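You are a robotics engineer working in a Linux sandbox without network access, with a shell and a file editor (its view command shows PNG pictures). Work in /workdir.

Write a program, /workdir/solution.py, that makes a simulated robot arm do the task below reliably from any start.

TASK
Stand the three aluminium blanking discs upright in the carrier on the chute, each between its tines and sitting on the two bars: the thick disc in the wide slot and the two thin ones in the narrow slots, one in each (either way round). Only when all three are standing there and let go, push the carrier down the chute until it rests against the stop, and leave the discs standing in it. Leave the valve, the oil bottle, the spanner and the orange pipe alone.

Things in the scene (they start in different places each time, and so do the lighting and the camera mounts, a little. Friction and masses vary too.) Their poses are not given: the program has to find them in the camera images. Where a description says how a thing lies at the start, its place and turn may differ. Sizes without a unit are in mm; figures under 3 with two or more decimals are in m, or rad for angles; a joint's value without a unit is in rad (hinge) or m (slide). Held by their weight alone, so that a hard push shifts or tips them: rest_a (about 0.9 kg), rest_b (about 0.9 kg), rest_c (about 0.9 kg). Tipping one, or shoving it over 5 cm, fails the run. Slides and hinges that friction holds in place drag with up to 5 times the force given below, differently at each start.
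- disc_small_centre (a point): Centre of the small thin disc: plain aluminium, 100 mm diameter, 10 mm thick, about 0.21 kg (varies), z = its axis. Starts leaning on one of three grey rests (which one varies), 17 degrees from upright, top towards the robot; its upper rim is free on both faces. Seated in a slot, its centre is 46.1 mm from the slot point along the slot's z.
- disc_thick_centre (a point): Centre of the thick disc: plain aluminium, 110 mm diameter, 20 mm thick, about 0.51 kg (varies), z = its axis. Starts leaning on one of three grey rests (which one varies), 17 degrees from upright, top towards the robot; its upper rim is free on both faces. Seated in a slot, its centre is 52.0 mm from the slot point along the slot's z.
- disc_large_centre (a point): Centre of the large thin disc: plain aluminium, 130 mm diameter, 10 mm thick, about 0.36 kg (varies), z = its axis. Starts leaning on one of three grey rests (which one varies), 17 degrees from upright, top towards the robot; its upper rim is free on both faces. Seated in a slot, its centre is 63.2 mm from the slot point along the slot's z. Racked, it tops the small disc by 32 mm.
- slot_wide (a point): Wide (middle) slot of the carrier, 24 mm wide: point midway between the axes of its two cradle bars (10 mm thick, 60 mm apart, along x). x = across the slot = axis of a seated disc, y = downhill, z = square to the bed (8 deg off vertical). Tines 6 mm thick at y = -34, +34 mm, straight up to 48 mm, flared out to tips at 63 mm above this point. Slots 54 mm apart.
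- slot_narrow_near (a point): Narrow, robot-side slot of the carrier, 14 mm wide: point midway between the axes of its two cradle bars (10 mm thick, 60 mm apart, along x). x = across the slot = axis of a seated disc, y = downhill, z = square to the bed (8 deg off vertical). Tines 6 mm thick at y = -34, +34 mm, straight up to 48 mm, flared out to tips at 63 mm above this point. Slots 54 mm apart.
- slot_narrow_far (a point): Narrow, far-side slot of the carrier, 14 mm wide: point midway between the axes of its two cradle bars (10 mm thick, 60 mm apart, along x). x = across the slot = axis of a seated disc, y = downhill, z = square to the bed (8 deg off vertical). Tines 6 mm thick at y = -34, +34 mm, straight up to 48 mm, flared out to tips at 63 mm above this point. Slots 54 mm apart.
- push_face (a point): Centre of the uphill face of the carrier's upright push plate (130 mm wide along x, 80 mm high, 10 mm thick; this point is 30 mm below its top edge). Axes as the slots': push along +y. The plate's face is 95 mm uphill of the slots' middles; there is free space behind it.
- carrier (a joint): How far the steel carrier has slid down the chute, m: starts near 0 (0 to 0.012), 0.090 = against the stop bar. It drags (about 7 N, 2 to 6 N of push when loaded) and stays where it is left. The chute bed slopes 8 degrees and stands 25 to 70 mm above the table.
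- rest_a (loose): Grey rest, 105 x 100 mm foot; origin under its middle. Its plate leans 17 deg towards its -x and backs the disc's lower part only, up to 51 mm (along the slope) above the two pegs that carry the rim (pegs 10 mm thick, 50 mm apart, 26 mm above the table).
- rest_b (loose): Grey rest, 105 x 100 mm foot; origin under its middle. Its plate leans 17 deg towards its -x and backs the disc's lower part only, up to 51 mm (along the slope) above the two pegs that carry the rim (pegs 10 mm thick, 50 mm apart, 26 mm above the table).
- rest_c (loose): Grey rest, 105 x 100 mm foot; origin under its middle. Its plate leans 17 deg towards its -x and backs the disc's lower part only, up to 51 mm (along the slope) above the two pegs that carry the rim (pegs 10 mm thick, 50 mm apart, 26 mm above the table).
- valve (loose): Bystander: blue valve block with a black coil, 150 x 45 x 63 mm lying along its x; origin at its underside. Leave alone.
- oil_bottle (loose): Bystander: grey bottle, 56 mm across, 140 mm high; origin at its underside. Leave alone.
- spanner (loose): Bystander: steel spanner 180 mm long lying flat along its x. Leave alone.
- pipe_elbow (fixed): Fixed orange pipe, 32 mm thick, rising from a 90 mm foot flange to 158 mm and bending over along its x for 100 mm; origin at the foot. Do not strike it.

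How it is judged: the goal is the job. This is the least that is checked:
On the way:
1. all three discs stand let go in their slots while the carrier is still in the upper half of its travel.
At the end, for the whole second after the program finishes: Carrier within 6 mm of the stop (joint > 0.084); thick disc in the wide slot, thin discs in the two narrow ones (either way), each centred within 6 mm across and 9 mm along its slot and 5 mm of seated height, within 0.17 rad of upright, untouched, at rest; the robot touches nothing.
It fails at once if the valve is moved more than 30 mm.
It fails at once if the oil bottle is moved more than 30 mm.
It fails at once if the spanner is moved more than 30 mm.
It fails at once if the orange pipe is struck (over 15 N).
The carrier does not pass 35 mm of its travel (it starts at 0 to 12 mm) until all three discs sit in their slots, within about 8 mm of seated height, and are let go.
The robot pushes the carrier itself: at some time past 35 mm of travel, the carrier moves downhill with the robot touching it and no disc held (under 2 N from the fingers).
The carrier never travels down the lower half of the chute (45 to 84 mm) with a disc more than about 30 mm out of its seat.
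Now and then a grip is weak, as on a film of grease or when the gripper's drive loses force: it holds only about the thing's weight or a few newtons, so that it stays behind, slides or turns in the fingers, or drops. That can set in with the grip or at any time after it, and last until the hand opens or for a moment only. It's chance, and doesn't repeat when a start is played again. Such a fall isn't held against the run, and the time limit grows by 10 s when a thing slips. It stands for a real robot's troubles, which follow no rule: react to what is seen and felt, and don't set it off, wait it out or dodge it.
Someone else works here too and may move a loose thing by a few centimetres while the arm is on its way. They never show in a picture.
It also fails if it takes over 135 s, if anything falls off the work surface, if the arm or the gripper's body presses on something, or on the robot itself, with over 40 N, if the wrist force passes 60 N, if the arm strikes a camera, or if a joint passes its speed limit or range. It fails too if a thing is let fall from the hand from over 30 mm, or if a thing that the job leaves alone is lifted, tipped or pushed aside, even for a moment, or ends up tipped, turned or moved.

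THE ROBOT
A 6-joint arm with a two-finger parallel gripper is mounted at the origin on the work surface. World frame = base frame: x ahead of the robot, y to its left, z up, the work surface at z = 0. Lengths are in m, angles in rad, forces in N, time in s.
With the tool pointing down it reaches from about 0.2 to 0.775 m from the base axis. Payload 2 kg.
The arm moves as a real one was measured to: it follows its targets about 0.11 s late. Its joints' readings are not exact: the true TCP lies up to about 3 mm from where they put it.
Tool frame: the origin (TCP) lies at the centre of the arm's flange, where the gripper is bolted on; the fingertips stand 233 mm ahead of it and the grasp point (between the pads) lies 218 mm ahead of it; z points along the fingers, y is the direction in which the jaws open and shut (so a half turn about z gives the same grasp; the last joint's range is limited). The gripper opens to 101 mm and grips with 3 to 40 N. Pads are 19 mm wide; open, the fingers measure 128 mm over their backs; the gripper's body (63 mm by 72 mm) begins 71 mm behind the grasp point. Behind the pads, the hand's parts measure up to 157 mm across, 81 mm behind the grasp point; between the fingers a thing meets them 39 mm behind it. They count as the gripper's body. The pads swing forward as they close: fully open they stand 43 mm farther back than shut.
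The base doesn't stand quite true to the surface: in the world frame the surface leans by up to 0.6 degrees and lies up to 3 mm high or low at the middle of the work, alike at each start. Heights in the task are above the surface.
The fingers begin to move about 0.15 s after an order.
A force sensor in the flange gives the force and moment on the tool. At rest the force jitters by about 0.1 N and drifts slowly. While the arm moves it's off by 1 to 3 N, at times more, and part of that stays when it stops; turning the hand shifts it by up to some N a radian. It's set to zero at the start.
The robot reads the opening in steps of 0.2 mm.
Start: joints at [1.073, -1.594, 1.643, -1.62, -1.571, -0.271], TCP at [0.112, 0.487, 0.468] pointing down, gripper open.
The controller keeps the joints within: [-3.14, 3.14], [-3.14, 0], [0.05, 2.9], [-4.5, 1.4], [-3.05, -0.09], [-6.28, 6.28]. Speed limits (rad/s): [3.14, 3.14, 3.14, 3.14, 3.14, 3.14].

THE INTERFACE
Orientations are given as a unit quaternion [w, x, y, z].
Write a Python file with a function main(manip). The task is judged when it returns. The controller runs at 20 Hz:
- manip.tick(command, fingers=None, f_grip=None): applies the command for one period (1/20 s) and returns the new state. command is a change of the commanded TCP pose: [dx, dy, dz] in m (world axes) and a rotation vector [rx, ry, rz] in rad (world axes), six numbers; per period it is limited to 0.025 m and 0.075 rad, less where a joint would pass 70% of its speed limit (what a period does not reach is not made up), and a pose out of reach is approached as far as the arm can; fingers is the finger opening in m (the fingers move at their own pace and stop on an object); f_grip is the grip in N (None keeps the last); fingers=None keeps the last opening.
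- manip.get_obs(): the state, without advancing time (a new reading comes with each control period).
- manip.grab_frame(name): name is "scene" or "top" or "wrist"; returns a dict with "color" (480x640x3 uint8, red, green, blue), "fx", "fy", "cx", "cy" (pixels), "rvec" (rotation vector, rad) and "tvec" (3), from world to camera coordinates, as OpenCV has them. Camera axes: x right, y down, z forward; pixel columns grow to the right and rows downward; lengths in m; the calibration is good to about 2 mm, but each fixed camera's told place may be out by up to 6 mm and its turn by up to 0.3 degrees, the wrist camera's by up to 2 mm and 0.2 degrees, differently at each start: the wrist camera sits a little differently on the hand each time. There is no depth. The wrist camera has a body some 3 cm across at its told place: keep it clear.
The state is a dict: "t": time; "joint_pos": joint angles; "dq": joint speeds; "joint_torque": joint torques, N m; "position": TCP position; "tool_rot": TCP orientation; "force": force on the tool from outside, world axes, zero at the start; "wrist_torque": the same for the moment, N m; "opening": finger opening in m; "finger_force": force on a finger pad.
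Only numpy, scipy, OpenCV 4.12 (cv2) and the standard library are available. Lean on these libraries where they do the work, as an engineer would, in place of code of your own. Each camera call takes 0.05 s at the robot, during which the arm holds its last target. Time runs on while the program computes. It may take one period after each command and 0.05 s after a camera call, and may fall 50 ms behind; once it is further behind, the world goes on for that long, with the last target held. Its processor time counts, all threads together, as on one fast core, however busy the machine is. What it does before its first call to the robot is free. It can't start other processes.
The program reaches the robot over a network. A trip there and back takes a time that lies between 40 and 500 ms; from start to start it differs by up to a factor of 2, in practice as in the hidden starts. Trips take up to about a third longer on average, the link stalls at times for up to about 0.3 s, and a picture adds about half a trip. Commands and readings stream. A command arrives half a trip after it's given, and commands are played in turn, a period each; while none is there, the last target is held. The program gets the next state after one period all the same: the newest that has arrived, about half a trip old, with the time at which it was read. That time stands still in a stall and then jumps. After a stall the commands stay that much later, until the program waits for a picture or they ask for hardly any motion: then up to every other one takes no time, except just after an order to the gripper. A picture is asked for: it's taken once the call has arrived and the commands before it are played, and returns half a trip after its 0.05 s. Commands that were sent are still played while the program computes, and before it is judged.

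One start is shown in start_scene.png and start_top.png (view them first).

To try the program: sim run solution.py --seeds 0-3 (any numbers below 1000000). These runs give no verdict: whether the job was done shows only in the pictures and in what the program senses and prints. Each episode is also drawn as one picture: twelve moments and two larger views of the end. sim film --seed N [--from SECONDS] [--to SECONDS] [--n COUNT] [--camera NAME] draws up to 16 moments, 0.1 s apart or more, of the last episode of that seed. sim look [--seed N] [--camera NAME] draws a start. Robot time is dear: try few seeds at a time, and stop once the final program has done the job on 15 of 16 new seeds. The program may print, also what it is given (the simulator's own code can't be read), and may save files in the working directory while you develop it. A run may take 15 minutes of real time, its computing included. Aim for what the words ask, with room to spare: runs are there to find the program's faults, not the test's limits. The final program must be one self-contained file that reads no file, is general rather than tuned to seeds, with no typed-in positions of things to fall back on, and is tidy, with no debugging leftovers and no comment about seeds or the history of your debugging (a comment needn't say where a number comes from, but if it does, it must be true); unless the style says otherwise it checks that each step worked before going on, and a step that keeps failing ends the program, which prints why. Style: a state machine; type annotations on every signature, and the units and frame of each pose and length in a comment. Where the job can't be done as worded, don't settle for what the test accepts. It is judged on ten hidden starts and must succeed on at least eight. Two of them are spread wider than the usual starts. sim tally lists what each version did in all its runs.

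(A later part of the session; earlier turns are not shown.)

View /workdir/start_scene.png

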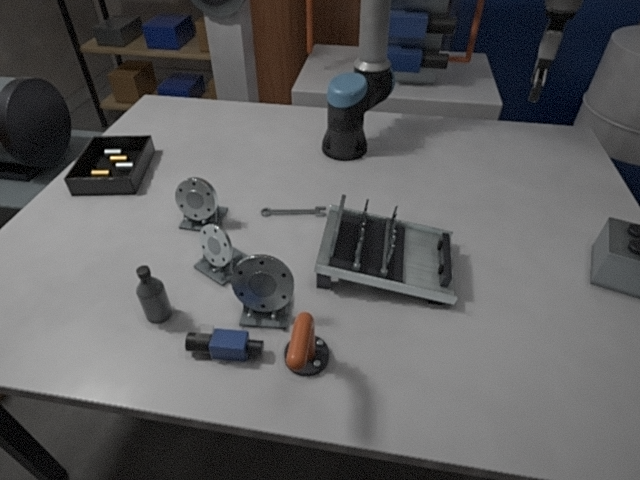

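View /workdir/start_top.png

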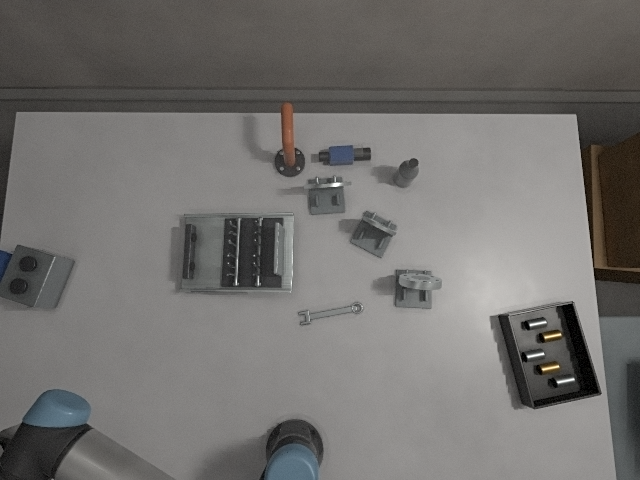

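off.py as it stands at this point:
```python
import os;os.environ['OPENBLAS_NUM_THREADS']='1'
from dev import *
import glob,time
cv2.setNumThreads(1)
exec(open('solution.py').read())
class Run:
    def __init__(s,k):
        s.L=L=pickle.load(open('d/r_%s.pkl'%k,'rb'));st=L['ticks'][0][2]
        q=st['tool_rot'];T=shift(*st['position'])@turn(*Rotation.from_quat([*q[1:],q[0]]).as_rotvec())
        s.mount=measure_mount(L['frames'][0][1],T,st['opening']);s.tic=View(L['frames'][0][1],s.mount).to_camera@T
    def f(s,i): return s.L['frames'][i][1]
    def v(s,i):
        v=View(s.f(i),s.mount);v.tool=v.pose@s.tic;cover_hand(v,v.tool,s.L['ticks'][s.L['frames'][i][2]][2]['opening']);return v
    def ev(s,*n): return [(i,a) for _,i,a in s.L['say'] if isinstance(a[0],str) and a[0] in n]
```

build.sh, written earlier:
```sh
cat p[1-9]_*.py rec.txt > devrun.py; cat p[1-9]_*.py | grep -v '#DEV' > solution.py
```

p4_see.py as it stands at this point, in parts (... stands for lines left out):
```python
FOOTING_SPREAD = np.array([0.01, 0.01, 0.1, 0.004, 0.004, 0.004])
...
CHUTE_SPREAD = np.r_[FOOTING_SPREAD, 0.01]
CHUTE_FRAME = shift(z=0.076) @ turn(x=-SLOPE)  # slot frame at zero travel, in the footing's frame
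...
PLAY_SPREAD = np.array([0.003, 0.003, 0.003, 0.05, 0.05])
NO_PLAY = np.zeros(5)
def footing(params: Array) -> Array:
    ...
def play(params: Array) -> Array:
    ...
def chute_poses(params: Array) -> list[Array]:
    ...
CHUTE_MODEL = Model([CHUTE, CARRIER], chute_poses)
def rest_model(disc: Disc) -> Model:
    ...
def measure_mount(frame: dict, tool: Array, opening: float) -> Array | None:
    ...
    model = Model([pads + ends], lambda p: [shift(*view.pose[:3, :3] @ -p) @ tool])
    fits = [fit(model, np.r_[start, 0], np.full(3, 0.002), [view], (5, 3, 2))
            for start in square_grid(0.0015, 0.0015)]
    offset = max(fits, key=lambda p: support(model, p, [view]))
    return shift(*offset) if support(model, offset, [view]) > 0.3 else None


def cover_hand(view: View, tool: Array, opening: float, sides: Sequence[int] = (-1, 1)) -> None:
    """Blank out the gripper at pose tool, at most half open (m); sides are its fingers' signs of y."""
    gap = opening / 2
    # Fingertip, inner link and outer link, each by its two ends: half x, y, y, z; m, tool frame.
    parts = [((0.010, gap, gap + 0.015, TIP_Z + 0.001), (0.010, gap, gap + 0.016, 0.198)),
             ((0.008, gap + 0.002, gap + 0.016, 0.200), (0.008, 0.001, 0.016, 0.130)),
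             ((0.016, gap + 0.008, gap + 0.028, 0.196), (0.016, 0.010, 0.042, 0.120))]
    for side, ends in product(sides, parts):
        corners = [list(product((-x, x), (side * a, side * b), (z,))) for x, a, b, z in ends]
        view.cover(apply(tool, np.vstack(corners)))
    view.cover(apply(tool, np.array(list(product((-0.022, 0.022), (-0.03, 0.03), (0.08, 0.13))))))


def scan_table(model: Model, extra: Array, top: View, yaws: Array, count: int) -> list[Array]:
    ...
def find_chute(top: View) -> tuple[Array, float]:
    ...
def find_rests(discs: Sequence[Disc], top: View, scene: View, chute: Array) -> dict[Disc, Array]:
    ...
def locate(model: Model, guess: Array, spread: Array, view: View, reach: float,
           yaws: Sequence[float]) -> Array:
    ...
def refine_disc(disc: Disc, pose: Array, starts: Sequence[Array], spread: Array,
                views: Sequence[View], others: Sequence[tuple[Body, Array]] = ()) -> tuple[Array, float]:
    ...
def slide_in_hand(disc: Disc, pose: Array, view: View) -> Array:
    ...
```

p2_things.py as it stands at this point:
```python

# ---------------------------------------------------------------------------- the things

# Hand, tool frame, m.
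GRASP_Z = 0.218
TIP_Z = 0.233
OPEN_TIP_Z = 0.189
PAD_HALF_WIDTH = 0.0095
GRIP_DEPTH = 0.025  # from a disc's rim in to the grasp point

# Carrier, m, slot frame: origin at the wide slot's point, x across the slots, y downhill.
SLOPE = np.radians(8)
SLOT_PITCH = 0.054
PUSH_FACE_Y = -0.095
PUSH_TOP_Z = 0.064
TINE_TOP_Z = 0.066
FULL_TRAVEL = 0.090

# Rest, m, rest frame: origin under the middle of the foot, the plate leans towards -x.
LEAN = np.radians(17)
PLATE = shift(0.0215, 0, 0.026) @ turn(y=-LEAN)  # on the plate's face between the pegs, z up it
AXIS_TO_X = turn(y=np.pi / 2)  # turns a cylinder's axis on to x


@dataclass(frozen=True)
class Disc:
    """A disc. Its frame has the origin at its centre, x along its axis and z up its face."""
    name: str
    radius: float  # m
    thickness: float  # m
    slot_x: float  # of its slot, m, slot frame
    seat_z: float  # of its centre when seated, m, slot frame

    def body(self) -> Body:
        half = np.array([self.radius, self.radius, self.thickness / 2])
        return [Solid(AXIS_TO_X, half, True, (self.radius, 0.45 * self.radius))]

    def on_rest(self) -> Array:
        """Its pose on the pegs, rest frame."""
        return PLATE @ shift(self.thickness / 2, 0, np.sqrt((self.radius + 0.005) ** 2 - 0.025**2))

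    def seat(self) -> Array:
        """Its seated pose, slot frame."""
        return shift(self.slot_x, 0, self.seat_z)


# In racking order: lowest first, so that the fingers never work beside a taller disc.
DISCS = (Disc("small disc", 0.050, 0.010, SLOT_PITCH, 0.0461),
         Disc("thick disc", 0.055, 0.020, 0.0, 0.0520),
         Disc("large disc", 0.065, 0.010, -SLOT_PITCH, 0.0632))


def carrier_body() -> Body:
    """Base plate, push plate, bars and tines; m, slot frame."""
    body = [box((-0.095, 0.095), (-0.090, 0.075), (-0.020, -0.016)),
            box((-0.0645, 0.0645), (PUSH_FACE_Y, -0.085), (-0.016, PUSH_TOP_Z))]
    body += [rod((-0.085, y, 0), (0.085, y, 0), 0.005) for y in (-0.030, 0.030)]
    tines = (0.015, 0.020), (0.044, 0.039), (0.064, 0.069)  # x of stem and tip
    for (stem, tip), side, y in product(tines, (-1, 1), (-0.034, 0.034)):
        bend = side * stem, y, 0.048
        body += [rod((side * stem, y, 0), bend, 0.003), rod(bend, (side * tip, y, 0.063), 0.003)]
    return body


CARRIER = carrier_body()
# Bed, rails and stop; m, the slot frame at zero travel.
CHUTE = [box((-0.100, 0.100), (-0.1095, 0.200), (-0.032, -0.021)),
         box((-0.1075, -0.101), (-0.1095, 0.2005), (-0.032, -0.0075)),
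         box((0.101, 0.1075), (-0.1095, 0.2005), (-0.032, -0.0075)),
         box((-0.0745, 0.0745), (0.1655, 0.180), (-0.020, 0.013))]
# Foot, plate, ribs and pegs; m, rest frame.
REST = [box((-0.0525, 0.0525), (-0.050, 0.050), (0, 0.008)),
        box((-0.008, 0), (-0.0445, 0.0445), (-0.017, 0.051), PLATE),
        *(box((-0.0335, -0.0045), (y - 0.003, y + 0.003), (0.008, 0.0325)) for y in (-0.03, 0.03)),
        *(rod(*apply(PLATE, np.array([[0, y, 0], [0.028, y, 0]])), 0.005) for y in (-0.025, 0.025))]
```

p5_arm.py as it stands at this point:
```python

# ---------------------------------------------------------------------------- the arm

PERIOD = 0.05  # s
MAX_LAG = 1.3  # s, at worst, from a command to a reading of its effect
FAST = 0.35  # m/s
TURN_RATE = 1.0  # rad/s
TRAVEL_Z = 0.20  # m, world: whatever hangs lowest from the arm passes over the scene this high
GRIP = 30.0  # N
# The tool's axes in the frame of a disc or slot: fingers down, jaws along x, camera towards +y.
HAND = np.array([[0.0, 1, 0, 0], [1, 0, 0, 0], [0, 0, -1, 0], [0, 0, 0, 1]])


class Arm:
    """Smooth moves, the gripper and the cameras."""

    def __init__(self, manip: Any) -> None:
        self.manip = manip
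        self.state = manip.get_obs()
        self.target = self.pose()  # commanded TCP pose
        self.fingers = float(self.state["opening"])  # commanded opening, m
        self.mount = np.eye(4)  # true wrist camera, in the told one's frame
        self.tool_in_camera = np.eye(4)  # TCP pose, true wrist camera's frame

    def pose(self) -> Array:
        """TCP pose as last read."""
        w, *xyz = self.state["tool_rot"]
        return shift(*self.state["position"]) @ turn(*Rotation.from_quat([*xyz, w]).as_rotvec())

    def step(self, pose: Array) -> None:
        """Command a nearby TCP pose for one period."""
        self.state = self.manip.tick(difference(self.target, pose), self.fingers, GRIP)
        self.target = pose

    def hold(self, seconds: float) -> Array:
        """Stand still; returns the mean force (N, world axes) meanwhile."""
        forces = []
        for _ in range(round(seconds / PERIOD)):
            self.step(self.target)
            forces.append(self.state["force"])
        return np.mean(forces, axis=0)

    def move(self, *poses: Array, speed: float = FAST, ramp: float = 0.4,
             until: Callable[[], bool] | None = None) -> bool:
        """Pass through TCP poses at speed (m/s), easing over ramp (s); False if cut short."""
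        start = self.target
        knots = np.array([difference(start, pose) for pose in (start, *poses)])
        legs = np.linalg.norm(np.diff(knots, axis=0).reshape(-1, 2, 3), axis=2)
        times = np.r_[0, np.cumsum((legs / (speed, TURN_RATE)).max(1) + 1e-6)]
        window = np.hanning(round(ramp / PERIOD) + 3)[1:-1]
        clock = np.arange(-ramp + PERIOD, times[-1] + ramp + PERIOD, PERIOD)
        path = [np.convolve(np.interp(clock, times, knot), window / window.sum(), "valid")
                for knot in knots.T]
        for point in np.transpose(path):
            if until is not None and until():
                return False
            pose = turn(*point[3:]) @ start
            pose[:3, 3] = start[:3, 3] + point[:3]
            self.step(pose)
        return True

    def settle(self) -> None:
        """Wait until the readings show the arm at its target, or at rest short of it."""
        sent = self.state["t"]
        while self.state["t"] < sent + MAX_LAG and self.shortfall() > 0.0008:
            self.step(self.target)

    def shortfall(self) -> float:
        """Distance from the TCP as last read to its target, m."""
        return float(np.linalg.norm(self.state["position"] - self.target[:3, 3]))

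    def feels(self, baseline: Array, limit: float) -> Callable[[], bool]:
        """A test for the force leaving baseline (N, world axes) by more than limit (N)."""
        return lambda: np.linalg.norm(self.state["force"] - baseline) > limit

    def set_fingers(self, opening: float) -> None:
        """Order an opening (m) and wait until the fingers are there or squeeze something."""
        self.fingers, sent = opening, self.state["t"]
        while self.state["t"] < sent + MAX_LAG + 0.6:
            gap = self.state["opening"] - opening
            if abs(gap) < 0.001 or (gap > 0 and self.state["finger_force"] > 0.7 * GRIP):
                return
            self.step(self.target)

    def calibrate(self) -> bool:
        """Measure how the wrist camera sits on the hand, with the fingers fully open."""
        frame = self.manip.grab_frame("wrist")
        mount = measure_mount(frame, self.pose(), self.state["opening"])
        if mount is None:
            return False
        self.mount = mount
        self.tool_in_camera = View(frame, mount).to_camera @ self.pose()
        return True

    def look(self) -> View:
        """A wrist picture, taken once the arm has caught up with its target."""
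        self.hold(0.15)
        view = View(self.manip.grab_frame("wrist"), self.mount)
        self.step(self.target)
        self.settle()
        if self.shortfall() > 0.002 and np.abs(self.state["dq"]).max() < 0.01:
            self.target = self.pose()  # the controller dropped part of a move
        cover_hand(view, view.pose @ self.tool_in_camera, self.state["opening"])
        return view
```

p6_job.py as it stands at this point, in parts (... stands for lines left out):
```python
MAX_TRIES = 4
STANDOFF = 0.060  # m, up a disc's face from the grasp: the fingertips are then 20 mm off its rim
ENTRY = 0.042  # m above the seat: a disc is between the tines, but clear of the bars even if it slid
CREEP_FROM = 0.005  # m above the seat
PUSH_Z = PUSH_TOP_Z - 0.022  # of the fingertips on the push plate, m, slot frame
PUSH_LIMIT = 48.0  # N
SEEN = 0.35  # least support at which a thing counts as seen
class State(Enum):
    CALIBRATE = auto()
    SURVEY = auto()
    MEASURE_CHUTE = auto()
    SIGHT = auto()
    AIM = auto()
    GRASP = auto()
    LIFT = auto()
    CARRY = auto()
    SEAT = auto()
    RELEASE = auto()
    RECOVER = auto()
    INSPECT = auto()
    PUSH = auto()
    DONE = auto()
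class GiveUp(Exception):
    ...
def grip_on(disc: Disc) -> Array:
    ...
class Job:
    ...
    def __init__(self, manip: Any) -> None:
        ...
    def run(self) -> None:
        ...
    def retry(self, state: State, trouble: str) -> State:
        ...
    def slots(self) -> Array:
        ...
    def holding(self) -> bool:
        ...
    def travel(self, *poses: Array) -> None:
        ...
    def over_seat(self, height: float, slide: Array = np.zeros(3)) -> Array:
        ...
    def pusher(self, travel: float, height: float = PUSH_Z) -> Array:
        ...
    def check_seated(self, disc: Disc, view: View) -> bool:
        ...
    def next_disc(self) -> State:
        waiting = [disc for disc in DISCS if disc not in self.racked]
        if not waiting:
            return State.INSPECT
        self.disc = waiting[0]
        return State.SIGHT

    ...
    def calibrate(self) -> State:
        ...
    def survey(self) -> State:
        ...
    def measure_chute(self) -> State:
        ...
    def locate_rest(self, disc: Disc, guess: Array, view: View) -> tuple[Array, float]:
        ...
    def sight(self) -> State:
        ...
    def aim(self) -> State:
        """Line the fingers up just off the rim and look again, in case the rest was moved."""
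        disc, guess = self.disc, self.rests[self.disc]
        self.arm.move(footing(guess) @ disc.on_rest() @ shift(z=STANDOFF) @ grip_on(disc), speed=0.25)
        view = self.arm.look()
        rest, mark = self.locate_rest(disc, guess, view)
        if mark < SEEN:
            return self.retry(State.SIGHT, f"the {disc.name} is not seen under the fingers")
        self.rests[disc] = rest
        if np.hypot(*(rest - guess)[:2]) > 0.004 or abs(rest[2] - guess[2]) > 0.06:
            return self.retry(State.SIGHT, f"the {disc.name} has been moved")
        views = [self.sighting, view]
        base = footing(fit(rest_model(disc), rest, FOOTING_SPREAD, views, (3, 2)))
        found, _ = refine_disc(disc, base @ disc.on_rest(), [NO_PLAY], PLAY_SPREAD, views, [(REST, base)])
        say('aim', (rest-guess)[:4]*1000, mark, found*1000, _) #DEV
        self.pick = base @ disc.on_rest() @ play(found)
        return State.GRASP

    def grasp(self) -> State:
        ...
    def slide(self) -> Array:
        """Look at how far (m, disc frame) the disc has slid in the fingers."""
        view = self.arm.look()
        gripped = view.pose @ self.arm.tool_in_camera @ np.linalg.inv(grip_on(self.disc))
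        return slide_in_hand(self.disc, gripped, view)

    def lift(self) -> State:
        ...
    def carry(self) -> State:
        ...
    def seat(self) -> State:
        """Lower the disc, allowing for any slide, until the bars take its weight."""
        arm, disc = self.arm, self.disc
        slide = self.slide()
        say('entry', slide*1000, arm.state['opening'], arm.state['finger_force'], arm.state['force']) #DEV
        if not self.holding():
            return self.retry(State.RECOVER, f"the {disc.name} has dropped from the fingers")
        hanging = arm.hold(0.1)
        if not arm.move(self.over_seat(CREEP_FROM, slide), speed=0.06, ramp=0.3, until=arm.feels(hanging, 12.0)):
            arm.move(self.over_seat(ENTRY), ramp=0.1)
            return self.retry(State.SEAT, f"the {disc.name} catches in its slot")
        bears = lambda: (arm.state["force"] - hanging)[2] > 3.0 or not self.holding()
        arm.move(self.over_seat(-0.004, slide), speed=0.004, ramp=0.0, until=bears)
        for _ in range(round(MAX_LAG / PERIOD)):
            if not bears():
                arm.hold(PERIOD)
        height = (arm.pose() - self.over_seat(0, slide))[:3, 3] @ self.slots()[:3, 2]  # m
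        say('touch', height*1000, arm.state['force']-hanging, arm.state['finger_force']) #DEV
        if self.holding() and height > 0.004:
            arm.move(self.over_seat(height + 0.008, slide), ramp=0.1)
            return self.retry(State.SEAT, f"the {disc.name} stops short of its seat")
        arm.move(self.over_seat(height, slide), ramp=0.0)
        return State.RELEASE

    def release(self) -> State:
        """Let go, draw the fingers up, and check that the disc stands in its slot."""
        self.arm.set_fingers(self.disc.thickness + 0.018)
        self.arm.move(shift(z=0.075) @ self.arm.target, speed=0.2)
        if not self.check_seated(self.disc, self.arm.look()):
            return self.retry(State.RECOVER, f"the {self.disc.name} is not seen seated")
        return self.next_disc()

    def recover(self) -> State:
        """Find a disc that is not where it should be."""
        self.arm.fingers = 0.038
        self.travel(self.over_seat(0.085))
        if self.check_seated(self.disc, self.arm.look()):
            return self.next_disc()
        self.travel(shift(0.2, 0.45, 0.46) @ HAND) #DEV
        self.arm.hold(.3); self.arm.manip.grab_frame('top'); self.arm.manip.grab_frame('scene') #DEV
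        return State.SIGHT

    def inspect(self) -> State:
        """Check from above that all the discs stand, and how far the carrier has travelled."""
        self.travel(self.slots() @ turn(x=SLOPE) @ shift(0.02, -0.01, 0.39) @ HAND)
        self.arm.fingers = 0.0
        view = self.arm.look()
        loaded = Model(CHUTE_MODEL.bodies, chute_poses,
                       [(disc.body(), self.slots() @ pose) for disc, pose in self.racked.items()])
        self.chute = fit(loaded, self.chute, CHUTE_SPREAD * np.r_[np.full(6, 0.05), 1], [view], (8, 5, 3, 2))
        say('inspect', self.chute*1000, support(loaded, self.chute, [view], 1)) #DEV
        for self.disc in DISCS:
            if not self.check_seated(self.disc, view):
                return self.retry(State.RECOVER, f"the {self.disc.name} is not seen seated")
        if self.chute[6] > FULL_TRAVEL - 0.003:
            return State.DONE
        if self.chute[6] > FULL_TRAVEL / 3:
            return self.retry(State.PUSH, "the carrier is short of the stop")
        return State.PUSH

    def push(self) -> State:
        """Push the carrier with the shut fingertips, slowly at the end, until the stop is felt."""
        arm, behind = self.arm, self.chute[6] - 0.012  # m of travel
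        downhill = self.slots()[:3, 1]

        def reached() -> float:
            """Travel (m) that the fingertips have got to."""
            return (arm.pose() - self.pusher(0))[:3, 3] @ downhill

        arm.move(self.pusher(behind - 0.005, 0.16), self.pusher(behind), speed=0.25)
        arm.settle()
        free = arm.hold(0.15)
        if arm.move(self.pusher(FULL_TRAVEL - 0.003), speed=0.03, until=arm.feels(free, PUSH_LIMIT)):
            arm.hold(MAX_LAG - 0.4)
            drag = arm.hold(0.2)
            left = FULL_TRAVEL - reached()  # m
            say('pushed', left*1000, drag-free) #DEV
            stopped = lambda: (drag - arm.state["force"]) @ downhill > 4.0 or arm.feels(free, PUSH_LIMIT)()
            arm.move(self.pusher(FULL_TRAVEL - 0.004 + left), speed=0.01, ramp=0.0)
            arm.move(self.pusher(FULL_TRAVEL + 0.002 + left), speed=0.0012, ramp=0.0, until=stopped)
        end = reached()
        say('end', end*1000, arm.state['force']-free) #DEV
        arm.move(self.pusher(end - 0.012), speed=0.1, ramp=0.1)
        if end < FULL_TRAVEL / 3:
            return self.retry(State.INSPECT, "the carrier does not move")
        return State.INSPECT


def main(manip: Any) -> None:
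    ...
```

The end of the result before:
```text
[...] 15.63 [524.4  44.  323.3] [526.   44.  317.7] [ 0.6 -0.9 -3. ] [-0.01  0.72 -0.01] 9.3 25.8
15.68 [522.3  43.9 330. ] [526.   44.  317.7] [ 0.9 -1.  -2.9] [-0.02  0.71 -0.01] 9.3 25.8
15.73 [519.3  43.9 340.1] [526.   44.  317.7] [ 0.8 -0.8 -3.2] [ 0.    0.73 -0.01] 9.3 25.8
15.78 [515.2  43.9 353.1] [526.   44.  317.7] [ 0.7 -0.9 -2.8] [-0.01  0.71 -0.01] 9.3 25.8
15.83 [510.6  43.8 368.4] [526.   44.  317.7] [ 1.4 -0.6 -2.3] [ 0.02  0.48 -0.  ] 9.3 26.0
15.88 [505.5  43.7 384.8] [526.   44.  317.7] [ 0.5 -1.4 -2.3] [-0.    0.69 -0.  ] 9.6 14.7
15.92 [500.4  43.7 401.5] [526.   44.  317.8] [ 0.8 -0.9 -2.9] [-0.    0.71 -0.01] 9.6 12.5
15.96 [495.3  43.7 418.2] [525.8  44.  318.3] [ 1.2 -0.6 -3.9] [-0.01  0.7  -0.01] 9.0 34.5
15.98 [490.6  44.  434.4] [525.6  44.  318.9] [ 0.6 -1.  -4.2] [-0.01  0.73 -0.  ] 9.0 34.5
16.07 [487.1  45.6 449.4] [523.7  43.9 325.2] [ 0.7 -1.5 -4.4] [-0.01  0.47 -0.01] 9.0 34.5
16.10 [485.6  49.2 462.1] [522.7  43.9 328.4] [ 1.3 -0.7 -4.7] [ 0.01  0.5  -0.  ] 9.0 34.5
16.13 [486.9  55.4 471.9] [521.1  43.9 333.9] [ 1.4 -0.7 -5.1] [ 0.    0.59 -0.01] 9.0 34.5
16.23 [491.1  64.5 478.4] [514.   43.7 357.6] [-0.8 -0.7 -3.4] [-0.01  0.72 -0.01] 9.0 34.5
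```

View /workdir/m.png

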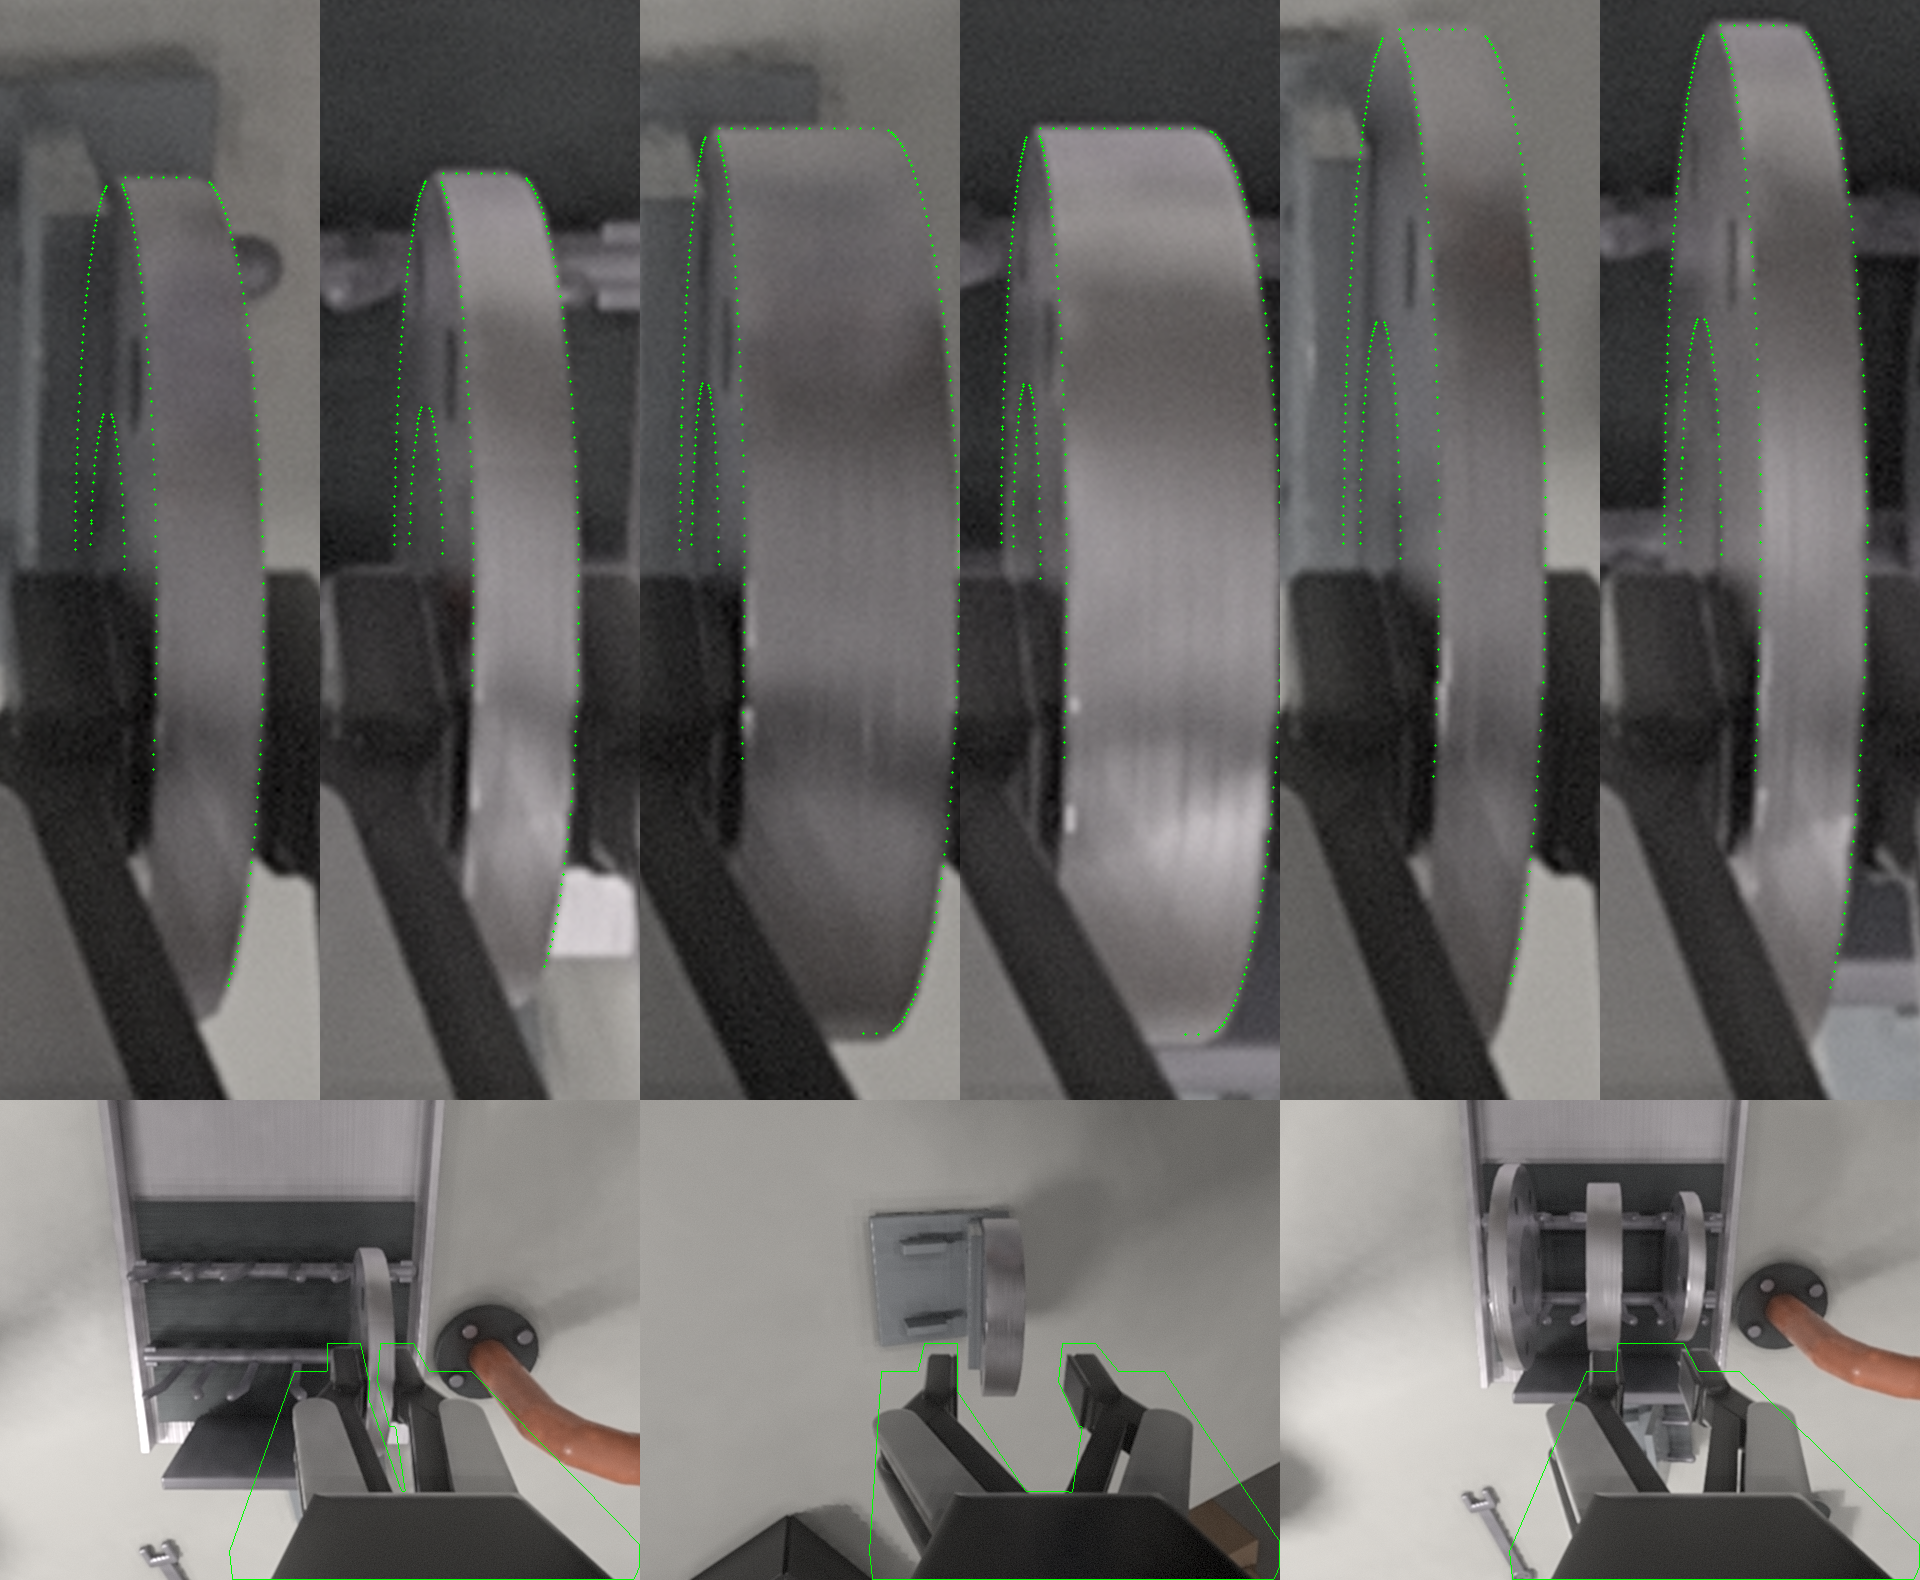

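```bash
cd /workdir; sed -i 's/((0.008, gap + 0.002, gap + 0.016, 0.200), (0.008, 0.001, 0.016, 0.130))/((0.008, gap + 0.003, gap + 0.016, 0.200), (0.008, 0.004, 0.016, 0.130))/' p4_see.py; sh build.sh
cat > t3.py <<'E'
from off import *
R=[Run(k) for k in (5591,30613,18722,64506)]
for dt,dr in ((0,0),(.0004,0),(.0007,0),(.001,0),(.0007,.0003),(.0004,.0005),(.0007,.0006)):
  Disc.body=lambda s:[Solid(AXIS_TO_X,np.array([s.radius-dr,s.radius-dr,(s.thickness-dt)/2]),True,(s.radius-dr,.45*s.radius))]
  E=[];Lf=[];S=[]
  for r in R:
    T=[a[1] for _,a in r.ev('touch')]
    for n,(i,a) in enumerate(r.ev('lift','entry')):
      v=r.v(i);d=DISCS[n//2];P=v.tool@np.linalg.inv(grip_on(d));m=Model([d.body()],lambda p:[P@shift(*p)])
      v.clear[:]=1;cover_hand(v,v.tool,d.thickness,(-1,));p=slide_in_hand(d,P,v);S.append(support(m,p,[v]))
      if n%2:E.append(p[2]*1000-(a[1][2]-T[n//2]))
      else:Lf.append(p[2]*1000)
  print(dt,dr,round(np.mean(S),3),'\n err',np.array(E),'\n lift',np.array(Lf))
E
python3 t3.py
```

```text
0 0 0.63 
 err [-2.34 -6.41 -5.51 -3.27 -4.5  -5.73 -3.21 -3.54 -5.99 -2.48 -4.09 -5.68] 
 lift [-2.78 -1.91 -4.64 -2.67 -3.57 -3.69 -2.77 -3.53 -6.28 -2.47 -3.38 -5.2 ]
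0.0004 0 0.63 
 err [-0.69 -2.77 -3.56 -1.55 -2.37 -4.01 -1.84 -2.41 -3.77  0.16 -2.47 -3.26] 
 lift [-0.91 -0.87 -2.46 -0.91 -1.66 -2.01 -1.18 -1.75 -3.62 -1.   -1.81 -2.52]
0.0007 0 0.603 
 err [ 1.69 -1.86 -1.9   0.18 -1.46 -2.06 -0.91 -0.37 -1.86  1.67 -1.6  -1.19] 
 lift [ 0.34  0.23 -0.26 -0.11 -0.65 -0.92 -0.12 -0.87 -1.99  0.47 -1.11 -0.92]
0.001 0 0.561 
 err [ 4.16 -0.98  0.18  2.26 -0.02 -0.31  0.23  0.17 -0.29  5.19 -0.29  0.99] 
 lift [ 1.57  1.82  1.74  1.45  0.21  0.65  1.9   0.05 -0.46  2.83 -0.29  0.93]
0.0007 0.0003 0.608 
 err [ 1.8  -1.3  -1.1   0.95 -0.89 -1.29  0.01 -0.82 -1.28  2.42 -1.02 -1.03] 
 lift [ 0.75  0.79  0.11  0.72  0.1  -0.25  1.06 -0.15 -1.17  1.61 -0.35 -0.46]
0.0004 0.0005 0.632 
 err [ 0.54 -2.46 -2.47 -0.01 -1.74 -2.55 -0.36 -1.4  -2.71  1.36 -1.42 -1.85] 
 lift [ 0.54  0.5  -1.39  0.18 -0.87 -1.01  0.28 -0.98 -2.79  0.63 -0.81 -1.82]
0.0007 0.0006 0.615 
 err [ 2.33 -0.6  -0.82  1.03 -0.09 -0.73  0.83 -0.19 -0.78  3.35 -0.31  0.15] 
 lift [ 1.58  1.45  0.41  1.61  0.67  0.48  1.51  0.49 -0.94  2.34  0.44  0.37]
```

```bash
cd /workdir; python3 - <<'E'
def rep(f,*pairs):
    s=open(f).read()
    for a,b in pairs:
        assert s.count(a)==1,(f,a,s.count(a)); s=s.replace(a,b)
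    open(f,'w').write(s)
open('rep.py','w').write('''def rep(f,*pairs):
    s=open(f).read()
    for a,b in pairs:
        assert s.count(a)==1,(f,a,s.count(a)); s=s.replace(a,b)
    open(f,'w').write(s)
''')
rep('p2_things.py',('''        half = np.array([self.radius, self.radius, self.thickness / 2])
        return [Solid(AXIS_TO_X, half, True, (self.radius, 0.45 * self.radius))]''','''        """Its shape in pictures, where the rim shows slightly inside the full size."""
        half = np.array([self.radius, self.radius, self.thickness / 2]) - (0.0005, 0.0005, 0.00025)
        return [Solid(AXIS_TO_X, half, True, (half[0], 0.45 * self.radius))]'''))
rep('p5_arm.py',('''    def look(self) -> View:
        """A wrist picture, taken once the arm has caught up with its target."""''','''    def look(self, holding: bool = False) -> View:
        """A wrist picture, taken once the arm has caught up with its target."""'''),
('''        cover_hand(view, view.pose @ self.tool_in_camera, self.state["opening"])''','''        sides = (-1,) if holding else (-1, 1)  # a held disc is in front of the finger at +y
        cover_hand(view, view.pose @ self.tool_in_camera, self.state["opening"], sides)'''))
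rep('p4_see.py',("sides: Sequence[int] = (-1, 1))","sides: Sequence[int])"))
rep('p6_job.py',('''        view = self.arm.look()
        gripped''','''        view = self.arm.look(holding=True)
        gripped'''),
("self.over_seat(-0.004, slide)","self.over_seat(-0.006, slide)"),
("self.arm.move(shift(z=0.075) @ self.arm.target, speed=0.2)","raised = shift(z=0.08) @ self.arm.target\n        self.arm.move(raised, raised @ shift(y=-0.03), speed=0.2)  # aside, to see the disc's face"),
('''        self.travel(self.slots() @ turn(x=SLOPE) @ shift(0.02, -0.01, 0.39) @ HAND)
        self.arm.fingers = 0.0
''','''        self.arm.fingers = 0.0
        self.travel(self.slots() @ turn(x=SLOPE) @ shift(0.02, -0.01, 0.39) @ HAND)
'''),
("        if end < FULL_TRAVEL / 3:","        self.chute[6] = np.clip(end, self.chute[6], FULL_TRAVEL)\n        if end < FULL_TRAVEL / 3:"),
("#DEV\n        return State.SIGHT","#DEV\n        if sum(v for k,v in self.failures.items() if 'on its rest' in k[1]): raise GiveUp('dev') #DEV\n        return State.SIGHT"))
E
sh build.sh; sim run devrun.py --seeds 5-10 | grep -v "drawn"
```

```text
seed 5: ran (35.01 s, 3.27 s of it while the program computed)
  peaks (forces smoothed over 0.04 s; joint_speed as a share of its limit): {'wrist_N': 6.02, 'joint_speed': 0.34}
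  printed:
    6.8 f4 chute [534.78 287.65 -83.22   0.75  -4.01  -3.17  -0.62] 0.5177 0.623
    9.5 f5 sight small disc [ 459.04 -146.6  -403.66   -0.49   -2.33   -3.  ] [-1.05 -0.67  0.43] [0.58 0.33 0.3 ]
    11.7 f6 aim [ 0.53 -0.25  4.1  -0.81] 0.5777 [ 0.32 -0.03  0.35 -9.54  0.56] 0.6451
    13.9 f6 closed 0.0093 26.3389
    15.0 f7 lift [-0.23  0.17 -0.16] 0.0093 25.8941
    18.2 f8 entry [-0.31  0.59  0.29] 0.0093 25.8688 [ 0.33 -0.38 -2.29]
    20.6 f8 touch 1.0373 [-0.05  1.15  3.55] 26.198
    22.9 f9 seated? small disc [-0.7   0.74  1.08  1.09  2.66] 0.6773
    26.7 f10 sight thick disc [ 333.4  -679.39  388.56   -0.53   -0.83    0.78] [ 23.24 -25.11 207.56] [0.24 0.2 ]
    26.7 s: the thick disc is not seen on its rest
    31.0 f11 seated? thick disc [ -2.96  -0.43  -0.74 -44.11 -20.7 ] 0.1539
    Stopped: dev.
    d/r_21869.pkl
seed 6: ran (78.98 s, 4.07 s of it while the program computed)
  peaks (forces smoothed over 0.04 s; joint_speed as a share of its limit): {'wrist_N': 17.41, 'joint_speed': 0.39}
  printed:
    8.3 f4 chute [578.86 235.73 -45.33   1.21  -4.58   3.07   4.85] 0.5725 0.6542
    11.5 f5 sight small disc [ 473.84 -284.14 -546.18    1.88   -0.19   -3.3 ] [-0.97  1.33 12.15] [0.5  0.28 0.27]
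    13.9 f6 aim [ 0.24  0.3   7.18 -0.95] 0.5404 [ 0.25 -0.27 -0.12 -8.39  0.08] 0.6448
    16.9 f6 closed 0.0093 26.5067
    18.3 f7 lift [-0.62  0.65  0.76] 0.0093 25.8512
    22.0 f8 entry [-0.63  1.11  1.63] 0.0093 25.8101 [-0.79  0.52 -1.57]
    24.1 f8 touch 2.9106 [-0.27  1.51  3.3 ] 26.3104
    26.8 f9 seated? small disc [-0.73  0.62  0.85 -4.08  3.5 ] 0.64
    30.3 f10 sight thick disc [ 355.91 -414.71  213.35   -1.6     1.05   -6.95] [-0.08  3.13  2.66] [0.55 0.24]
    32.4 f11 aim [ 1.25 -0.07  2.1   0.39] 0.5457 [ 0.04  0.1  -0.03 -4.58 -1.34] 0.58
    35.0 f11 closed 0.0194 27.0673
    36.4 f12 lift [-0.18 -0.26 -1.37] 0.0194 26.7163
    40.7 f13 entry [-0.19  0.14 -0.6 ] 0.0194 26.6948 [-1.59  0.36 -4.35]
    43.6 f13 touch -0.3451 [0.77 1.62 3.56] 27.1961
    46.5 f14 seated? thick disc [-1.23  0.88  0.94 -7.82  0.04] 0.6931
    48.9 f15 sight large disc [547.74 -68.54 420.48   0.79   2.74  -7.97] [ 0.52  1.04 -3.39] [0.52]
    50.8 f16 aim [ 0.87  0.39  0.81 -1.34] 0.4449 [ 0.28 -0.04 -0.04 -7.68 -0.61] 0.554
    53.5 f16 closed 0.0093 23.7269
    54.9 f17 lift [-0.05 -0.93 -1.88] 0.0093 25.9885
    58.1 f18 entry [-0.26  0.5  -0.29] 0.0093 25.9932 [-0.65  0.38 -4.23]
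    61.0 f18 touch -0.4606 [-0.19  1.35  3.22] 26.5928
    63.7 f19 seated? large disc [-1.08  1.28 -0.08 -4.26 -0.29] 0.6362
    65.4 f20 inspect [578.83 235.69 -45.74   1.11  -4.59   3.08   4.92] 0.653
    65.4 f20 seated? small disc [-1.1   0.41  2.35 -6.67  4.55] 0.6376
    65.4 f20 seated? thick disc [-0.83  0.36  3.41 -5.67  0.29] 0.8877
    65.4 f20 seated? large disc [-0.27 -0.24 -0.79 -6.21  2.09] 0.6377
    72.1 f20 pushed 3.7465 [ 0.17 -9.01  4.23]
    75.2 f20 end 91.3686 [ -0.97 -12.95   6.35]
    77.3 f21 inspect [579.35 234.79 -45.99   1.05  -4.59   3.09  90.3 ] 0.6117
    77.3 f21 seated? small disc [-1.11  0.25  2.41 -4.6   6.54] 0.6274
    77.3 f21 seated? thick disc [-0.88  0.12  3.3  -3.4  -0.52] 0.8913
    77.3 f21 seated? large disc [-0.12 -0.01 -0.07 -7.12  2.13] 0.6088
    Done: the discs stand in the carrier, and the carrier is at the stop.
    d/r_41850.pkl
seed 7: ran (73.13 s, 4.41 s of it while the program computed)
  peaks (forces smoothed over 0.04 s; joint_speed as a share of its limit): {'wrist_N': 17.69, 'joint_speed': 0.38}
  printed:
    7.0 f4 chute [ 483.05  284.05 -103.38    0.26   -5.81   -0.52    5.88] 0.6078 0.6035
    10.4 f5 sight small disc [ 374.58 -385.19 -235.45    0.18   -1.79   -3.07] [-2.02  1.78 35.61] [0.5  0.3  0.26]
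    12.8 f6 aim [ 1.32 -0.47  1.14 -2.08] 0.5425 [ 0.    0.15  0.94 -7.15  0.03] 0.6598
    15.3 f6 closed 0.0093 26.3239
    16.5 f7 lift [-0.6   0.27 -0.83] 0.0093 25.8287
    20.5 f8 entry [-0.62  0.58  0.11] 0.0093 25.8001 [ 0.32  0.57 -1.71]
    23.0 f8 touch 1.226 [-0.1   2.03  4.  ] 26.3889
    25.4 f9 seated? small disc [-0.47  0.47  1.17 -4.5   6.98] 0.6549
    28.4 f10 sight thick disc [ 538.35 -304.86 -294.24    1.23   -1.7    -4.44] [-1.79  0.36  1.35] [0.59 0.26]
    30.4 f11 aim [ 1.98 -1.18  5.96 -3.93] 0.5896 [-0.09 -0.1   0.17 -1.34 -1.24] 0.664
    32.9 f11 closed 0.0194 27.6524
    34.1 f12 lift [-0.36 -0.31 -1.45] 0.0194 26.81
    37.6 f13 entry [-0.33  0.42 -0.17] 0.0194 26.8435 [ 0.22  0.1  -4.75]
    40.4 f13 touch -0.5031 [-0.26  2.32  3.73] 27.3871
    42.8 f14 seated? thick disc [-0.83  0.63  0.42 -0.38  5.44] 0.7414
    45.0 f15 sight large disc [650.51  56.33 354.62   1.46   0.94  -5.85] [-0.12 -0.27  6.14] [0.54]
    46.6 f16 aim [ 0.78  0.26  2.06 -1.13] 0.5064 [  0.42  -0.02   0.19 -10.34  -0.58] 0.6326
    49.0 f16 closed 0.0093 26.574
    50.3 f17 lift [-0.31 -0.97 -1.09] 0.0093 25.9895
    53.1 f18 entry [-0.35  0.38 -0.36] 0.0093 26.0304 [ 0.07  0.2  -4.62]
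    56.0 f18 touch -0.4753 [0.13 1.54 3.57] 26.6085
    58.4 f19 seated? large disc [-0.76  0.9   0.11 -0.27  4.  ] 0.6962
    59.9 f20 inspect [ 483.11  283.99 -103.26    0.11   -5.82   -0.52    5.95] 0.5679
    59.9 f20 seated? small disc [-0.82  0.2   1.32 -2.56  6.89] 0.6309
    59.9 f20 seated? thick disc [-0.55  0.26  2.18 -2.64  3.03] 0.9052
    59.9 f20 seated? large disc [-0.04 -0.19 -0.4  -1.38  4.29] 0.6372
    66.6 f20 pushed 3.5678 [-0.09 -8.25  5.72]
    69.5 f20 end 91.4427 [ -0.99 -11.99   8.13]
    71.5 f21 inspect [ 484.01  283.98 -101.94    0.03   -5.83   -0.51   89.69] 0.5442
    71.5 f21 seated? small disc [-0.66 -0.17  1.35 -1.87  3.17] 0.6338
    71.5 f21 seated? thick disc [-0.49  0.02  2.46 -2.78  2.11] 0.8957
    71.5 f21 seated? large disc [ 0.07  0.07  0.37 -1.34  2.57] 0.652
    Done: the discs stand in the carrier, and the carrier is at the stop.
    d/r_70861.pkl
seed 8: ran (73.9 s, 4.11 s of it while the program computed)
  peaks (forces smoothed over 0.04 s; joint_speed as a share of its limit): {'wrist_N': 17.87, 'joint_speed': 0.37}
  printed:
    7.5 f4 chute [591.9  207.61 118.8    1.35  -3.82  -1.95   4.81] 0.5778 0.6445
    10.2 f5 sight small disc [ 503.06 -222.81 -672.85    1.89   -0.98   -2.37] [-1.79  2.89 22.66] [0.56 0.27 0.31]
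    12.6 f6 aim [-0.05 -0.26 -2.45 -2.58] 0.5501 [  0.42  -0.08   0.45 -12.84  -1.16] 0.6665
    15.2 f6 closed 0.0093 26.305
    16.5 f7 lift [-0.36  0.31  1.08] 0.0093 25.8541
    19.7 f8 entry [-0.36  0.96  1.42] 0.0093 25.85 [ 1.94 -0.32 -2.04]
    22.1 f8 touch 1.5081 [-0.85  1.11  3.23] 26.3266
    24.6 f9 seated? small disc [-0.5   0.59  0.78 -2.56 -4.04] 0.6026
    27.7 f10 sight thick disc [ 390.71 -346.91 -774.26   -0.04   -2.24   -2.77] [-0.75  3.   13.19] [0.57 0.23]
    29.8 f11 aim [ 0.36 -0.27  4.03 -1.38] 0.5925 [ 0.23 -0.16 -0.   -9.13 -1.76] 0.6526
    32.4 f11 closed 0.0194 26.893
    33.7 f12 lift [-0.15 -0.19 -0.39] 0.0194 26.7697
    37.2 f13 entry [-0.13  0.44  0.19] 0.0194 26.7674 [ 1.77 -0.61 -4.48]
    40.1 f13 touch -0.4702 [-0.57  1.83  3.49] 27.235
    42.8 f14 seated? thick disc [-0.79  0.81  1.1  -5.07 -1.16] 0.6606
    45.1 f15 sight large disc [ 616.08 -131.89 -650.23    2.29   -3.67   -5.33] [-2.58  1.97  9.92] [0.51]
    47.0 f16 aim [ 0.29 -0.44  2.61 -2.34] 0.546 [  0.5   -0.15   0.01 -12.53  -0.91] 0.6492
    49.6 f16 closed 0.0093 26.2938
    50.9 f17 lift [-0.24 -0.43  0.12] 0.0093 25.9238
    53.6 f18 entry [-0.08 -0.51 -5.52] 0.0091 28.3733 [ 2.17 -0.36 -3.95]
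    56.6 f18 touch -0.8331 [-1.45  3.21  7.2 ] 29.4503
    59.2 f19 seated? large disc [-0.54  1.1   0.6  -0.66 -0.97] 0.6955
    60.7 f20 inspect [592.03 207.67 120.02   1.31  -3.82  -1.94   4.7 ] 0.664
    60.7 f20 seated? small disc [-0.93  0.38  2.18 -4.36 -2.51] 0.6259
    60.7 f20 seated? thick disc [-0.48  0.38  3.14 -2.19 -2.39] 0.8874
    60.7 f20 seated? large disc [ 0.13  0.21 -0.97 -3.99 -0.72] 0.6651
    67.4 f20 pushed 3.8335 [ 2.43 -9.27  1.78]
    70.2 f20 end 90.9596 [  1.84 -13.35   2.8 ]
    72.2 f21 inspect [592.43 207.25 119.33   1.33  -3.83  -1.94  89.54] 0.6231
    72.2 f21 seated? small disc [-0.77  0.1   1.85 -4.83 -1.17] 0.6223
    72.2 f21 seated? thick disc [-0.51  0.09  2.83 -0.16 -1.31] 0.8787
    72.2 f21 seated? large disc [ 0.24  0.13 -0.82 -4.05 -0.26] 0.6553
    Done: the discs stand in the carrier, and the carrier is at the stop.
    d/r_54760.pkl
seed 9: ran (73.45 s, 4.45 s of it while the program computed)
  peaks (forces smoothed over 0.04 s; joint_speed as a share of its limit): {'wrist_N': 15.25, 'joint_speed': 0.39}
  printed:
    7.8 f4 chute [609.49 191.83 116.71   1.05  -2.37  -2.57   0.23] 0.4644 0.6023
    9.9 f5 sight small disc [559.85  -7.16 172.41   1.29   0.17  -3.1 ] [-8.28 -2.34 16.12] [0.48 0.28 0.28]
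    12.2 f6 aim [ 0.67 -0.01  3.54 -1.96] 0.4833 [ 0.28 -0.11  0.18 -9.1   0.36] 0.603
    14.8 f6 closed 0.0093 26.345
    16.1 f7 lift [-0.49  0.4   0.62] 0.0093 25.8307
    18.9 f8 entry [-0.41  0.49  0.81] 0.0093 25.8258 [ 0.12  0.99 -2.38]
    21.4 f8 touch 1.3514 [-0.81 -0.09  4.12] 26.4537
    24.0 f9 seated? small disc [-0.25  0.47  0.78 -0.91  2.19] 0.5769
    26.6 f10 sight thick disc [ 591.64 -288.62 -461.52    1.97   -1.64   -4.37] [-8.91 -1.55 17.8 ] [0.52 0.2 ]
    28.6 f11 aim [ 0.18 -0.44  6.89 -1.3 ] 0.5437 [ 0.21 -0.33 -0.27 -7.7  -1.33] 0.6134
    31.1 f11 closed 0.0194 26.1682
    32.4 f12 lift [-0.2 -0.2 -0.6] 0.0194 26.7294
    35.7 f13 entry [-0.   -0.08 -1.04] 0.0194 26.7106 [-0.18  0.78 -4.89]
    38.8 f13 touch -1.3789 [-0.05  1.28  4.27] 27.351
    41.3 f14 seated? thick disc [-0.51  0.79  0.83 -5.08  2.12] 0.6081
    44.5 f15 sight large disc [ 491.24 -475.63 -122.26    2.61   -0.54   -9.29] [-6.78 -1.81 10.6 ] [0.42]
    46.3 f16 aim [ 1.21 -0.35  3.29 -2.92] 0.4857 [ 0.24 -0.21 -0.09 -7.58  0.68] 0.5509
    48.8 f16 closed 0.0093 26.36
    50.0 f17 lift [-0.19 -0.4  -0.8 ] 0.0093 26.0264
    53.9 f18 entry [-0.05 -0.03 -1.1 ] 0.0093 25.9793 [ 0.01  0.74 -4.32]
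    56.8 f18 touch -0.9741 [-0.61  1.11  3.  ] 26.4791
    59.3 f19 seated? large disc [-0.7   1.42  0.55 -3.2   1.2 ] 0.6437
    60.9 f20 inspect [609.64 191.9  116.95   1.06  -2.37  -2.57   0.44] 0.6302
    60.9 f20 seated? small disc [-0.41  0.21  1.53 -8.35  2.77] 0.5607
    60.9 f20 seated? thick disc [-0.52  0.12  2.06 -0.72 -0.77] 0.9207
    60.9 f20 seated? large disc [-0.29  0.14 -0.69 -2.41 -0.08] 0.4754
    67.7 f20 pushed 3.6223 [ 4.   -6.15 -1.36]
    69.8 f20 end 90.2492 [  3.93 -10.29  -0.3 ]
    71.8 f21 inspect [610.06 191.84 115.36   1.04  -2.38  -2.57  89.41] 0.5558
    71.8 f21 seated? small disc [-0.65 -0.13  1.71 -3.35  1.27] 0.5601
    71.8 f21 seated? thick disc [-0.48 -0.21  1.68 -0.47 -0.1 ] 0.908
    71.8 f21 seated? large disc [-0.25 -0.5  -0.91 -2.8   2.87] 0.4831
    Done: the discs stand in the carrier, and the carrier is at the stop.
    d/r_1404.pkl
seed 10: ran (68.85 s, 4.17 s of it while the program computed)
  peaks (forces smoothed over 0.04 s; joint_speed as a share of its limit): {'wrist_N': 17.93, 'joint_speed': 0.38}
  printed:
    6.7 f4 chute [ 517.03  286.48 -135.92    0.27   -4.63    4.19    1.21] 0.6548 0.5421
    9.2 f5 sight small disc [ 496.23 -118.82 -109.     -0.16   -1.5    -3.12] [-2.13 -0.47  6.17] [0.62 0.32 0.33]
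    11.4 f6 aim [ 0.83 -0.04  2.32 -0.76] 0.5607 [ 0.22 -0.01  0.53 -6.83 -1.54] 0.6526
    13.8 f6 closed 0.0093 26.4148
    15.0 f7 lift [-0.66  0.38  1.18] 0.0093 25.8081
    18.0 f8 entry [-0.48  0.63 -0.22] 0.0093 25.782 [-0.13 -0.44 -2.43]
    20.3 f8 touch 1.6995 [-0.03  1.59  3.04] 26.1351
    22.6 f9 seated? small disc [-0.98  0.7   1.18 -3.12  8.52] 0.6684
    25.4 f10 sight thick disc [ 565.37 -291.58 -209.83    0.63   -1.51   -5.43] [-0.93 -0.75  3.64] [0.57 0.28]
    27.4 f11 aim [ 0.87 -0.23  6.03 -1.06] 0.576 [ 0.16 -0.02  0.16 -6.1  -0.86] 0.6131
    29.7 f11 closed 0.0194 27.7397
    30.8 f12 lift [-0.4  -0.11 -0.9 ] 0.0194 26.8408
    34.3 f13 entry [-0.23  0.11 -0.6 ] 0.0194 26.8857 [-0.47 -0.46 -4.98]
    37.0 f13 touch -0.3024 [0.14 1.5  3.33] 27.2015
    39.2 f14 seated? thick disc [-1.31  0.94  0.72 -6.77  4.24] 0.6616
    41.3 f15 sight large disc [659.31  19.18 285.09   1.26   1.67  -7.08] [-1.14 -0.88 13.27] [0.54]
    43.0 f16 aim [ 1.01  0.39  1.87 -1.34] 0.5029 [ 0.28 -0.11 -0.12 -8.57 -0.19] 0.6329
    45.3 f16 closed 0.0093 23.5765
    46.4 f17 lift [-0.15 -0.25 -1.46] 0.0093 26.0041
    49.3 f18 entry [-0.17  0.46 -0.87] 0.0093 25.9683 [-0.41 -0.15 -2.61]
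    52.3 f18 touch -1.5339 [1.12 1.59 4.05] 26.5966
    54.5 f19 seated? large disc [-1.16  1.13 -0.27 -2.47  0.75] 0.6854
    55.9 f20 inspect [ 516.95  286.45 -135.23    0.15   -4.63    4.18    1.53] 0.6269
    55.9 f20 seated? small disc [-1.27  0.17  1.96 -5.6   7.85] 0.6559
    55.9 f20 seated? thick disc [-0.99  0.17  2.28 -2.74  0.34] 0.9046
    55.9 f20 seated? large disc [-0.56 -0.41 -1.66 -4.24  1.  ] 0.6042
    62.6 f20 pushed 3.6137 [-0.08 -9.04  5.69]
    65.4 f20 end 91.185 [ -1.75 -12.77   8.92]
    67.3 f21 inspect [ 517.68  286.48 -135.33    0.08   -4.65    4.19   89.29] 0.5851
    67.3 f21 seated? small disc [-1.15 -0.03  1.71 -4.21  6.58] 0.6466
    67.3 f21 seated? thick disc [-1.09  0.02  2.19 -0.06  0.18] 0.8886
    67.3 f21 seated? large disc [-0.61 -0.46 -1.52 -5.    1.89] 0.631
    Done: the discs stand in the carrier, and the carrier is at the stop.
    d/r_50157.pkl
6 run
```

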